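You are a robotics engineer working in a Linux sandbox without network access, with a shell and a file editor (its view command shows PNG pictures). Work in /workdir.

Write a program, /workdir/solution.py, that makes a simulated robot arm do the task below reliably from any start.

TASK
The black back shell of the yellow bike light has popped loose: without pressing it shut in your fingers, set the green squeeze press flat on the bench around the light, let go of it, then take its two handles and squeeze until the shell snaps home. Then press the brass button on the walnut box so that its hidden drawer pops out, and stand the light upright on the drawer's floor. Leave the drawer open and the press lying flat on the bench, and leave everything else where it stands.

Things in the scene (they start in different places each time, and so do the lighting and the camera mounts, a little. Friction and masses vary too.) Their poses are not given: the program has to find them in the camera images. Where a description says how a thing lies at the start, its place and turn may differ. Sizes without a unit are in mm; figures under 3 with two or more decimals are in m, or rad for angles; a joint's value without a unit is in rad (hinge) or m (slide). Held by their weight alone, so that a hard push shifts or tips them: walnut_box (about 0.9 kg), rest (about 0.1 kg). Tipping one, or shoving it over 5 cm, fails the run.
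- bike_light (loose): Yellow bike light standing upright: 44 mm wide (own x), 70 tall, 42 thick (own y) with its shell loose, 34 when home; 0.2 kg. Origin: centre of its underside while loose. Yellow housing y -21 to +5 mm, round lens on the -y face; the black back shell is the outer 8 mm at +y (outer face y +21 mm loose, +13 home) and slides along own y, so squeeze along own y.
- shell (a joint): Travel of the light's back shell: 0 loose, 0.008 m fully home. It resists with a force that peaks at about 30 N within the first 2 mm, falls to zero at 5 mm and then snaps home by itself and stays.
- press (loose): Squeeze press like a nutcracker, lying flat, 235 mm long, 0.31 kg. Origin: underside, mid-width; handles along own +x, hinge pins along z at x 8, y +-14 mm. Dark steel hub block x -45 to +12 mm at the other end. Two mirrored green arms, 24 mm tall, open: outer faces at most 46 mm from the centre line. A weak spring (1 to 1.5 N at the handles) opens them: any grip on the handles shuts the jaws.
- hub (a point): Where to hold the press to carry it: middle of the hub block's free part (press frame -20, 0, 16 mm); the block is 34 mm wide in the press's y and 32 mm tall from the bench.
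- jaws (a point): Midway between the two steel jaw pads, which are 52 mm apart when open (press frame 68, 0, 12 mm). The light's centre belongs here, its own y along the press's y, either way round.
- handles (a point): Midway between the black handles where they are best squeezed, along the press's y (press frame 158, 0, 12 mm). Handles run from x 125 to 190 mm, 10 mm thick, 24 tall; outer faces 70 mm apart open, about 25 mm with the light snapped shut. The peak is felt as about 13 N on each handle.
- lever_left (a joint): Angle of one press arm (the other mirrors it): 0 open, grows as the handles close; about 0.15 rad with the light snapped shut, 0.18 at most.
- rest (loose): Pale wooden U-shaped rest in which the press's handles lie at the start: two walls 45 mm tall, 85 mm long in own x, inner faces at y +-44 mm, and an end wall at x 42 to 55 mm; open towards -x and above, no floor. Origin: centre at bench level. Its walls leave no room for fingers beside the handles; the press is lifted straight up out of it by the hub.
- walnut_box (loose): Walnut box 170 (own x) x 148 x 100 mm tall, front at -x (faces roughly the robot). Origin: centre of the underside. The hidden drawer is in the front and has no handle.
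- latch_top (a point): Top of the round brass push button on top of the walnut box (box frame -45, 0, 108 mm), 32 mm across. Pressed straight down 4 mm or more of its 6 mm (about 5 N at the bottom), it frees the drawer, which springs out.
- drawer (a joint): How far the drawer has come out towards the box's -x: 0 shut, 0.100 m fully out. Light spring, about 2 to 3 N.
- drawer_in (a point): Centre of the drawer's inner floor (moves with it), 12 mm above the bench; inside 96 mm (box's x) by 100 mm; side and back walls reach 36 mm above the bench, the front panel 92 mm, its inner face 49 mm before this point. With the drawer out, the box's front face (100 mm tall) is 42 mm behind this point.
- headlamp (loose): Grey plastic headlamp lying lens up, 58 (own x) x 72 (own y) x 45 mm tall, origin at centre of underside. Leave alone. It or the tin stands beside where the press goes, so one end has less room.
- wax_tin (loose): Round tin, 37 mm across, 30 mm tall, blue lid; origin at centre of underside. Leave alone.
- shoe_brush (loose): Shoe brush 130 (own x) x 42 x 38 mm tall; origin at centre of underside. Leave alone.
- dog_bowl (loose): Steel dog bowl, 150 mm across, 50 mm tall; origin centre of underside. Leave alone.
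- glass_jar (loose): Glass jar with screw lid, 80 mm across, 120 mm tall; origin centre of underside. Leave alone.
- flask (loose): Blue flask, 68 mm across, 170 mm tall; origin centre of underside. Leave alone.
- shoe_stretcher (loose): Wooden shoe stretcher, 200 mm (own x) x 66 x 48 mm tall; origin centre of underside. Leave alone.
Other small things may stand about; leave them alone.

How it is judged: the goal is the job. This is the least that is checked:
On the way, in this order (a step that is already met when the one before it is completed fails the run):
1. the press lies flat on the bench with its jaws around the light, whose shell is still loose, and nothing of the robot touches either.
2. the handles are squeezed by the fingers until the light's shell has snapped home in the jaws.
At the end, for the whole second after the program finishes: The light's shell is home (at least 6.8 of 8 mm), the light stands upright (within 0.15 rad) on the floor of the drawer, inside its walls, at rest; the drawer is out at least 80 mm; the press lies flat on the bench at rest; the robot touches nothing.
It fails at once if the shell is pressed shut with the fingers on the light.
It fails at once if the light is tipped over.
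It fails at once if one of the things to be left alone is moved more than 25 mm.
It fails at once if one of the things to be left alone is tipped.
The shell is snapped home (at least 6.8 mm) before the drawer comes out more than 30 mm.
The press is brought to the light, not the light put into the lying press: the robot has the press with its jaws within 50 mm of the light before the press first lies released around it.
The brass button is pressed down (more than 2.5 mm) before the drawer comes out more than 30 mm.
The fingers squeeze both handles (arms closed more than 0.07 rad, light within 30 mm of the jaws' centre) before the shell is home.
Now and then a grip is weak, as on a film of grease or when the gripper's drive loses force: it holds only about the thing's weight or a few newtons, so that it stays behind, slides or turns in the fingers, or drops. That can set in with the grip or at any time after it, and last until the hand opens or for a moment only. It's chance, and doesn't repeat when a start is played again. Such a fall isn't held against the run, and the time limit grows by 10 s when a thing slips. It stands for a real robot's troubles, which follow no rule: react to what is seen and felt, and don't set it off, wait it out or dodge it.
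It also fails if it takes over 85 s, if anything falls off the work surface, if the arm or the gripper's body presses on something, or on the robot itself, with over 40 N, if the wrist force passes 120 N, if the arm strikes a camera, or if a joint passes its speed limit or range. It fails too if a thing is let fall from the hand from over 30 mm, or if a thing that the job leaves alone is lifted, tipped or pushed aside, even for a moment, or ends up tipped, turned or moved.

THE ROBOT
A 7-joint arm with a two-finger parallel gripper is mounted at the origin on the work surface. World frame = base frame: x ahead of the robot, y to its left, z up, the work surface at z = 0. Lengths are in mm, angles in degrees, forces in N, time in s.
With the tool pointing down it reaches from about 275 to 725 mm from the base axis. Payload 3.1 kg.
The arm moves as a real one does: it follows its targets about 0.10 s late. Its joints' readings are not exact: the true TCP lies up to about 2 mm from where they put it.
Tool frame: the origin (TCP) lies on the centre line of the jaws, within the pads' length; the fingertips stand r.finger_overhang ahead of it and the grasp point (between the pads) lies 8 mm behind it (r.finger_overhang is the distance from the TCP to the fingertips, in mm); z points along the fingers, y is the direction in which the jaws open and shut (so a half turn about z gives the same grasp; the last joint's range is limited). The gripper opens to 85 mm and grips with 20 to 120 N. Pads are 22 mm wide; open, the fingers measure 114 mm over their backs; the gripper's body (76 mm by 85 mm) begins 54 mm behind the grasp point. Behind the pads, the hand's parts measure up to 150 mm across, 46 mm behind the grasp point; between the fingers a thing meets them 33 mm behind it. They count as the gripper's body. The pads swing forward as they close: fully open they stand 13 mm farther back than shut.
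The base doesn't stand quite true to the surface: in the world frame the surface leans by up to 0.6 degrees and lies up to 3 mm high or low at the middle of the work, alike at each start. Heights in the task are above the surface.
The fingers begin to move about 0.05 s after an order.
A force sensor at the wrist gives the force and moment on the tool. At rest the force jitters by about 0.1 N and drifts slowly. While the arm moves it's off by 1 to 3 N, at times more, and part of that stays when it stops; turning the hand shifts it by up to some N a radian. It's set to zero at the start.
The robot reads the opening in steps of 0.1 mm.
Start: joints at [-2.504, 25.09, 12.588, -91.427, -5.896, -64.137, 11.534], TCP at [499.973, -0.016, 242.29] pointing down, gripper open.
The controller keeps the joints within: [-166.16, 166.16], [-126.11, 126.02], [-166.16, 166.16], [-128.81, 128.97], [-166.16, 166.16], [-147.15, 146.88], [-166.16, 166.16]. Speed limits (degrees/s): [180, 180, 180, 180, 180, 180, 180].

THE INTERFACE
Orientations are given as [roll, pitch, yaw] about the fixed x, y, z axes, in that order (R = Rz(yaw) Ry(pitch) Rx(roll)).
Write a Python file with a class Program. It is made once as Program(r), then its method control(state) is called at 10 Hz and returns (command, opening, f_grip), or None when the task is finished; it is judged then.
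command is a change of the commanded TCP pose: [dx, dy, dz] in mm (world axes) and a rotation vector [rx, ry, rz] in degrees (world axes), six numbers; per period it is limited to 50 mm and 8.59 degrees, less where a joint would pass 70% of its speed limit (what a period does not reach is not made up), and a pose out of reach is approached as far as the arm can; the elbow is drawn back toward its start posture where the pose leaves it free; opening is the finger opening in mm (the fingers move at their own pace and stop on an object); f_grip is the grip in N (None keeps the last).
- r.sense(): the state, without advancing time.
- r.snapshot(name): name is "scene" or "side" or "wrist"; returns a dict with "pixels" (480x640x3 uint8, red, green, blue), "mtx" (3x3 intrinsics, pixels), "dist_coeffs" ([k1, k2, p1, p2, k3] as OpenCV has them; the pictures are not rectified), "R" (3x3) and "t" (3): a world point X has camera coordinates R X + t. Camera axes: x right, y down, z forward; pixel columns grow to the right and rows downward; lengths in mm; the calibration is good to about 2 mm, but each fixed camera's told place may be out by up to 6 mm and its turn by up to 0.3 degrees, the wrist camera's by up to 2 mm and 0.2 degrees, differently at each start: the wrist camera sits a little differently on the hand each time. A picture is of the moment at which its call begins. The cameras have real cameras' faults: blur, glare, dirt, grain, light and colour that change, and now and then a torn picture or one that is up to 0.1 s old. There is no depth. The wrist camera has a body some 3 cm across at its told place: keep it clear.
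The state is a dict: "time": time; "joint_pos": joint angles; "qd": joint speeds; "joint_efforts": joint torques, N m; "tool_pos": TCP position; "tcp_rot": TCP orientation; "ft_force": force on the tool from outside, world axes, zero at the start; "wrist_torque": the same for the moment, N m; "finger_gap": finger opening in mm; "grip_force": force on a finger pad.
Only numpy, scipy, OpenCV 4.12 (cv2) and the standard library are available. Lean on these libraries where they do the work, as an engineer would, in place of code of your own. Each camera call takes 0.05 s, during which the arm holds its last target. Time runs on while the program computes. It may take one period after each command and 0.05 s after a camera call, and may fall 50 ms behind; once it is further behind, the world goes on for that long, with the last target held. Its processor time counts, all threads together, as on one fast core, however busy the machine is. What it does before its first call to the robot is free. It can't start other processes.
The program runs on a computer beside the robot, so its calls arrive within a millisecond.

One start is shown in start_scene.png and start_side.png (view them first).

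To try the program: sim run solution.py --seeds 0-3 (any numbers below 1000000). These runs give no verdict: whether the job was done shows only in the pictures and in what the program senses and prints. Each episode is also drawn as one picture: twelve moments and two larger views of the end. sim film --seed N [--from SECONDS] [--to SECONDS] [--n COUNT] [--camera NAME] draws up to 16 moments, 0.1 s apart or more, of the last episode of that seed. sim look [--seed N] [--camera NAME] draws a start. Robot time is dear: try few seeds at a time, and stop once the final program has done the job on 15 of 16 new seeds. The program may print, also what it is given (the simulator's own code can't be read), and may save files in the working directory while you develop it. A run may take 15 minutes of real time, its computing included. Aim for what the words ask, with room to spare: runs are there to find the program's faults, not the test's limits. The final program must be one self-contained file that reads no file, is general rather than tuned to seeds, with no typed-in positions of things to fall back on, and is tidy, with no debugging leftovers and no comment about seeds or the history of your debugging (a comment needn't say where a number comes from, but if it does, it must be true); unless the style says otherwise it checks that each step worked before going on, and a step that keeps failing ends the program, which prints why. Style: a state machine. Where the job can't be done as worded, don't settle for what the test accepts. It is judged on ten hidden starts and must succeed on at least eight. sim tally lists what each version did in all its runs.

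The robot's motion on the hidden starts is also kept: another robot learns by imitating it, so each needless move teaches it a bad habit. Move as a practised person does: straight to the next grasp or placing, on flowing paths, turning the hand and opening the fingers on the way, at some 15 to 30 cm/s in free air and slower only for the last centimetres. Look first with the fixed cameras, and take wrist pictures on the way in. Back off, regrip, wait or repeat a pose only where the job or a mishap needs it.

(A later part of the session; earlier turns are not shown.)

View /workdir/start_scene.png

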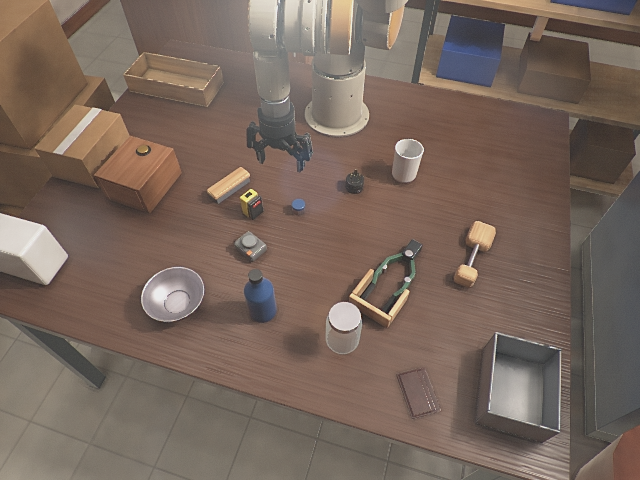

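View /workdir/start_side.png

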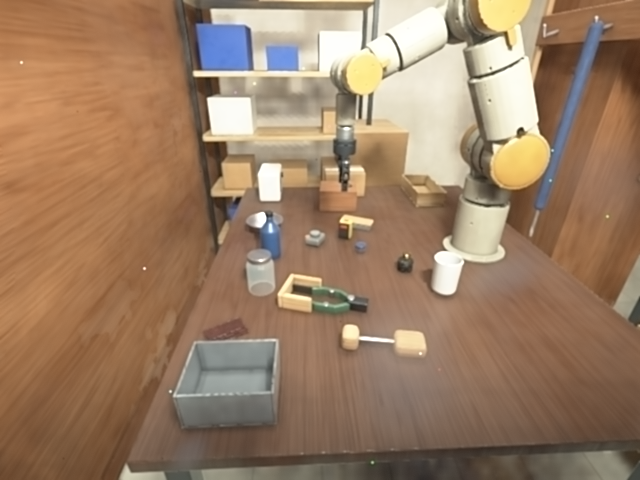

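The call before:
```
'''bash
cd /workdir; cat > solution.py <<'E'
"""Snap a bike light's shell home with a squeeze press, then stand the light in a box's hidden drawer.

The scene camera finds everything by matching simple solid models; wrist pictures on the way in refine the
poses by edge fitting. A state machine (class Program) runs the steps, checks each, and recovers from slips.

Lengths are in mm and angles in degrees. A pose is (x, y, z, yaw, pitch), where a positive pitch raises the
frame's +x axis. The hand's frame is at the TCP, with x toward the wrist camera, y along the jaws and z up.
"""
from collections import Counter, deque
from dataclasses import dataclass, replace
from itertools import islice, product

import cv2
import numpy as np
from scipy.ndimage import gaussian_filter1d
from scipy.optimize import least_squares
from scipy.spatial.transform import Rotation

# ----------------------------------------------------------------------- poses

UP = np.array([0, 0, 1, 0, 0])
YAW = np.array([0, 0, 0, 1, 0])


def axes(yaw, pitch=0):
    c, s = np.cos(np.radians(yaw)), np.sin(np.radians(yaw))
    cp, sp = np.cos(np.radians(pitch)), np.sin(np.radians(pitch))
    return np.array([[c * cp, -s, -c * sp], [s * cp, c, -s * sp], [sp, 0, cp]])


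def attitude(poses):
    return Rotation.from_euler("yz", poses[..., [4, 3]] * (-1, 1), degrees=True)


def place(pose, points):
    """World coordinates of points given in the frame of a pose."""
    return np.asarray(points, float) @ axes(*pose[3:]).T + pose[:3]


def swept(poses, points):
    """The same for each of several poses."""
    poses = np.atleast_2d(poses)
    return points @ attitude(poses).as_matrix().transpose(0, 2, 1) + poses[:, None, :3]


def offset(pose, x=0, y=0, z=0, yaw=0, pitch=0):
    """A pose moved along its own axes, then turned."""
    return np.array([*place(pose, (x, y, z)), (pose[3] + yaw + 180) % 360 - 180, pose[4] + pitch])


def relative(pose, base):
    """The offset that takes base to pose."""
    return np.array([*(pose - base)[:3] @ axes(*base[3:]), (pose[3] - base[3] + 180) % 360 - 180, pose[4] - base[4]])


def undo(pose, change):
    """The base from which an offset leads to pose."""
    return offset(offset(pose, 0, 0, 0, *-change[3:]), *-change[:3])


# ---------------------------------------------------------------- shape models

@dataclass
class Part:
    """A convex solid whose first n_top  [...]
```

```text
14928 true z 0.3
  hub [ 343.4 -368.8    0.   -25.7    0. ] 0.76 0.7 z -1.0 0.64 [ 2.3 -1.1]
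  hub [ 342.9 -368.9    0.   -25.1    0. ] 0.73 0.65 z -1.0 0.67 [-2.5  1.7]
  held [ 1.7  2.3  4.3 -0.1  0. ] 0.73 [ 5.9 -1.1]
  held [2.  1.8 5.  0.4 0. ] 0.7 [ 5.6 -0.4]
  held [1.3 1.7 3.4 0.3 0. ] 0.74 [ 4.6 -1. ]
  handles [ 1.1  0.7  0.  -0.5  0. ] 0.59
  handles [-0.3 -0.1  0.   0.4  0. ] 0.66
  handles [ 0.4  0.2  0.  -0.5  0. ] 0.68
  light [(array([0., 0., 0., 0., 0.]), 0.0), (array([ 6.5, -0.9,  0.2, -0.5,  0. ]), np.float64(0.57))]
15014.88 true z -2.7
  hub [383.7 316.9   0.  -25.1   0. ] 0.6 0.39 z -4.9 0.54 [-0.5 -3.7]
  hub [382.4 317.2   0.  -23.5   0. ] 0.5 0.51 z -5.2 0.64 [-4.9 -0.2]
  hub [382.9 317.    0.  -24.1   0. ] 0.53 0.52 z -4.0 0.63 [-5.1  0.8]
  held [ 2.4  0.7  6.9 -0.2  0. ] 0.71 [ 9.1 -1.9]
  held [ 1.9  0.7  5.6 -0.4  0. ] 0.66 [ 7.4 -1.8]
  held [ 1.9  0.9  5.8 -0.7  0. ] 0.7 [ 7.5 -1.7]
  held [ 1.7  0.6  5.4 -0.2  0. ] 0.67 [ 7.6 -1.6]
  handles [ 0.8  1.4  0.  -0.2  0. ] 0.56
  handles [ 0.3  1.6  0.  -0.2  0. ] 0.61
  handles [ 0.5  1.7  0.  -0.2  0. ] 0.57
  light [(array([0., 0., 0., 0., 0.]), 0.0), (array([ 0.8, -0.7, -0. ,  7.9,  0. ]), np.float64(0.53))]
15014.22 true z 0.1
  hub [ 434.6 -305.7    0.   -19.7    0. ] 0.8 0.67 z -0.3 0.66 [ 1.6 -1.5]
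  hub [ 433.7 -305.3    0.   -19.1    0. ] 0.74 0.57 z -0.4 0.63 [ 9.8 -9.2]
  held [ 1.3  0.9  6.9 -0.   0. ] 0.73 [ 8.9 -1.7]
  held [1.  0.3 6.4 0.6 0. ] 0.74 [ 8.3 -1.5]
  held [0.9 0.4 6.1 0.4 0. ] 0.72 [ 7.6 -1.2]
  handles [ 1.1  1.3  0.  -0.1  0. ] 0.64
  handles [0.8 1.  0.  0.5 0. ] 0.76
  light [(array([0., 0., 0., 0., 0.]), 0.0), (array([2.1, 1.5, 0. , 0. , 0. ]), np.float64(0.48))]
15014.05 true z -0.0
  hub [ 456.5 -282.3    0.     3.6    0. ] 0.75 0.67 z -1.6 0.7 [-4.2  1.7]
  hub [ 456.7 -283.4    0.     5.2    0. ] 0.71 0.54 z -4.3 0.71 [-5.1  1.8]
  held [ 1.7  0.9  6.  -0.9  0. ] 0.73 [ 7.4 -1.1]
  held [ 1.9  0.5  6.5 -0.5  0. ] 0.7 [ 6.9 -0.3]
  held [ 1.6  0.5  5.8 -0.7  0. ] 0.7 [ 7. -1.]
  held [ 1.3  0.5  5.3 -0.7  0. ] 0.73 [ 7.2 -1.5]
  handles [-0.   1.5  0.   0.3  0. ] 0.63
  handles [-0.6  1.4  0.   0.8  0. ] 0.65
  handles [-0.8  1.4  0.   0.7  0. ] 0.71
  handles [-0.6  1.4  0.   0.3  0. ] 0.69
  handles [-1.6  0.7  0.   1.9  0. ] 0.72
  light [(array([0., 0., 0., 0., 0.]), 0.0), (array([  4.8,  -0.4,   0.9, -11.2,   0. ]), np.float64(0.41))]
15032 true z -2.5
  hub [401.8 266.6   0.    3.8   0. ] 0.7 0.5 z -5.2 0.63 [-2.  -2.5]
  hub [401.8 266.6   0.    3.4   0. ] 0.72 0.62 z -2.2 0.63 [-1.8 -1. ]
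  held [ 3.6 -0.8  6.2  0.5  0. ] 0.64 [11.  -3.9]
  held [ 1.9 -0.5  3.4  0.3  0. ] 0.66 [ 8.6 -3.2]
  held [ 3.2 -0.4  4.9  0.1  0. ] 0.71 [ 7.4 -2.2]
  held [ 3.2 -0.5  4.9  0.1  0. ] 0.69 [ 6.5 -1.1]
  handles [-0.7  0.4  0.   0.1  0. ] 0.67
  handles [ 0.3 -0.1  0.   0.1  0. ] 0.66
  light [(array([0., 0., 0., 0., 0.]), 0.0), (array([ 2.5,  1.1, 11.5,  1.4,  0. ]), np.float64(0.83))]
15046 true z -2.9
  hub [417.5 372.8   0.   28.8   0. ] 0.57 0.36 z -12.1 0.56 [-14.1   1.4]
  hub [416.7 371.5   0.   28.1   0. ] 0.66 0.49 z -2.8 0.51 [ 1.3 -3.1]
  hub [416.3 373.    0.   25.3   0. ] 0.63 0.47 z -3.0 0.48 [ 0.4 -2.8]
  held [ 2.9  1.3  5.5 -0.2  0. ] 0.58 [1.2 3.7]
  held [ 1.9  2.1  5.2 -1.2  0. ] 0.67 [ 7.8 -2. ]
  held [ 1.3  1.6  3.9 -0.5  0. ] 0.69 [ 8.2 -3.4]
  handles [ 1.6  1.1  0.  -0.2  0. ] 0.82
  handles [ 0.1  1.   0.  -0.1  0. ] 0.95
  light [(array([0., 0., 0., 0., 0.]), 0.0), (array([-1.7,  1.3, -2.1, -0.6,  0. ]), np.float64(0.97))]
15049 true z 0.2
  hub [ 351.2 -351.7    0.   -18.8    0. ] 0.48 0.56 z 0.7 0.58 [ 2.8 -1.3]
  hub [ 350.9 -351.     0.   -18.8    0. ] 0.44 0.55 z 1.0 0.53 [0.6 0.3]
  held [ 1.4  0.2  4.7 -0.7  0. ] 0.69 [ 5.2 -1. ]
  held [ 1.4 -0.2  5.4 -0.2  0. ] 0.69 [ 6. -1.]
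  held [ 0.8 -0.3  4.1 -0.3  0. ] 0.7 [ 5.8 -1.3]
  held [ 0.8 -0.3  4.  -0.3  0. ] 0.69 [ 5.9 -1.5]
  handles [ 0.5  1.3  0.  -0.1  0. ] 0.56
  handles [-0.6  1.2  0.   0.1  0. ] 0.72
  handles [-1.   1.   0.   0.2  0. ] 0.76
  handles [-1.1  1.   0.   0.2  0. ] 0.78
  handles [-1.1  1.1  0.   0.1  0. ] 0.82
  handles [-1.2  1.1  0.   0.1  0. ] 0.82
  light [(array([0., 0., 0., 0., 0.]), 0.0), (array([-1.6,  0.2, -8. ,  0.1,  0. ]), np.float64(1.0))]
15000 true z -2.7
  hub [507.1 329.7   0.  -31.1   0. ] 0.6 0.35 z -9.9 0.61 [-1.8 -4.5]
  hub [506.3 331.5   0.  -32.2   0. ] 0.62 0.4 z -6.6 0.71 [-4.2 -1.9]
  held [2.5 0.5 5.6 0.1 0. ] 0.7 [10.1 -3.7]
  held [ 2.8  0.7  4.7 -0.4  0. ] 0.66 [ 6.9 -2.4]
  held [ 2.4  0.7  4.4 -0.2  0. ] 0.7 [ 6.8 -1.8]
  held [ 2.6  0.7  4.6 -0.1  0. ] 0.71 [ 7.2 -2.1]
  handles [0.8 0.7 0.  0.5 0. ] 0.56
  handles [0.6 0.6 0.  1.9 0. ] 0.54
  handles [0.2 0.5 0.  2.1 0. ] 0.57
  handles [0.2 0.5 0.  1.7 0. ] 0.59
  handles [0.1 0.4 0.  1.7 0. ] 0.56
  handles [0.  0.5 0.  1.7 0. ] 0.56
  handles [0.1 0.4 0.  1.7 0. ] 0.62
  handles [0.1 0.4 0.  1.8 0. ] 0.6
  handles [0.  0.5 0.  1.7 0. ] 0.58
  handles [0.  0.5 0.  1.7 0. ] 0.6
  handles [ 0.  -0.7  0.   1.8  0. ] 0.55
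15055 true z -0.1
  hub [ 373.1 -266.1   -0.    15.     0. ] 0.76 0.58 z -1.9 0.68 [ 0.7 -1.9]
  hub [ 373.6 -266.5   -0.    15.6    0. ] 0.64 0.6 z -2.4 0.65 [ 3.7 -4.7]
  held [ 2.9  1.5 -9.2  0.1  0. ] 0.31 [-13.1 -10.8]
  held [-0.3 -5.5  4.6  5.5  0. ] 0.16 [12.8 -6.2]
  held [-0.7  1.3 -9.3 -1.6  0. ] 0.1 [-7.9 -9.2]
  handles [0. 0. 0. 0. 0.] 0.0
  handles [0. 0. 0. 0. 0.] 0.0
  handles [0. 0. 0. 0. 0.] 0.0
  handles [0. 0. 0. 0. 0.] 0.0
  handles [0. 0. 0. 0. 0.] 0.0
  handles [0. 0. 0. 0. 0.] 0.0
  handles [0. 0. 0. 0. 0.] 0.0
  handles [0. 0. 0. 0. 0.] 0.0
  handles [0. 0. 0. 0. 0.] 0.0
  handles [0. 0. 0. 0. 0.] 0.0
```

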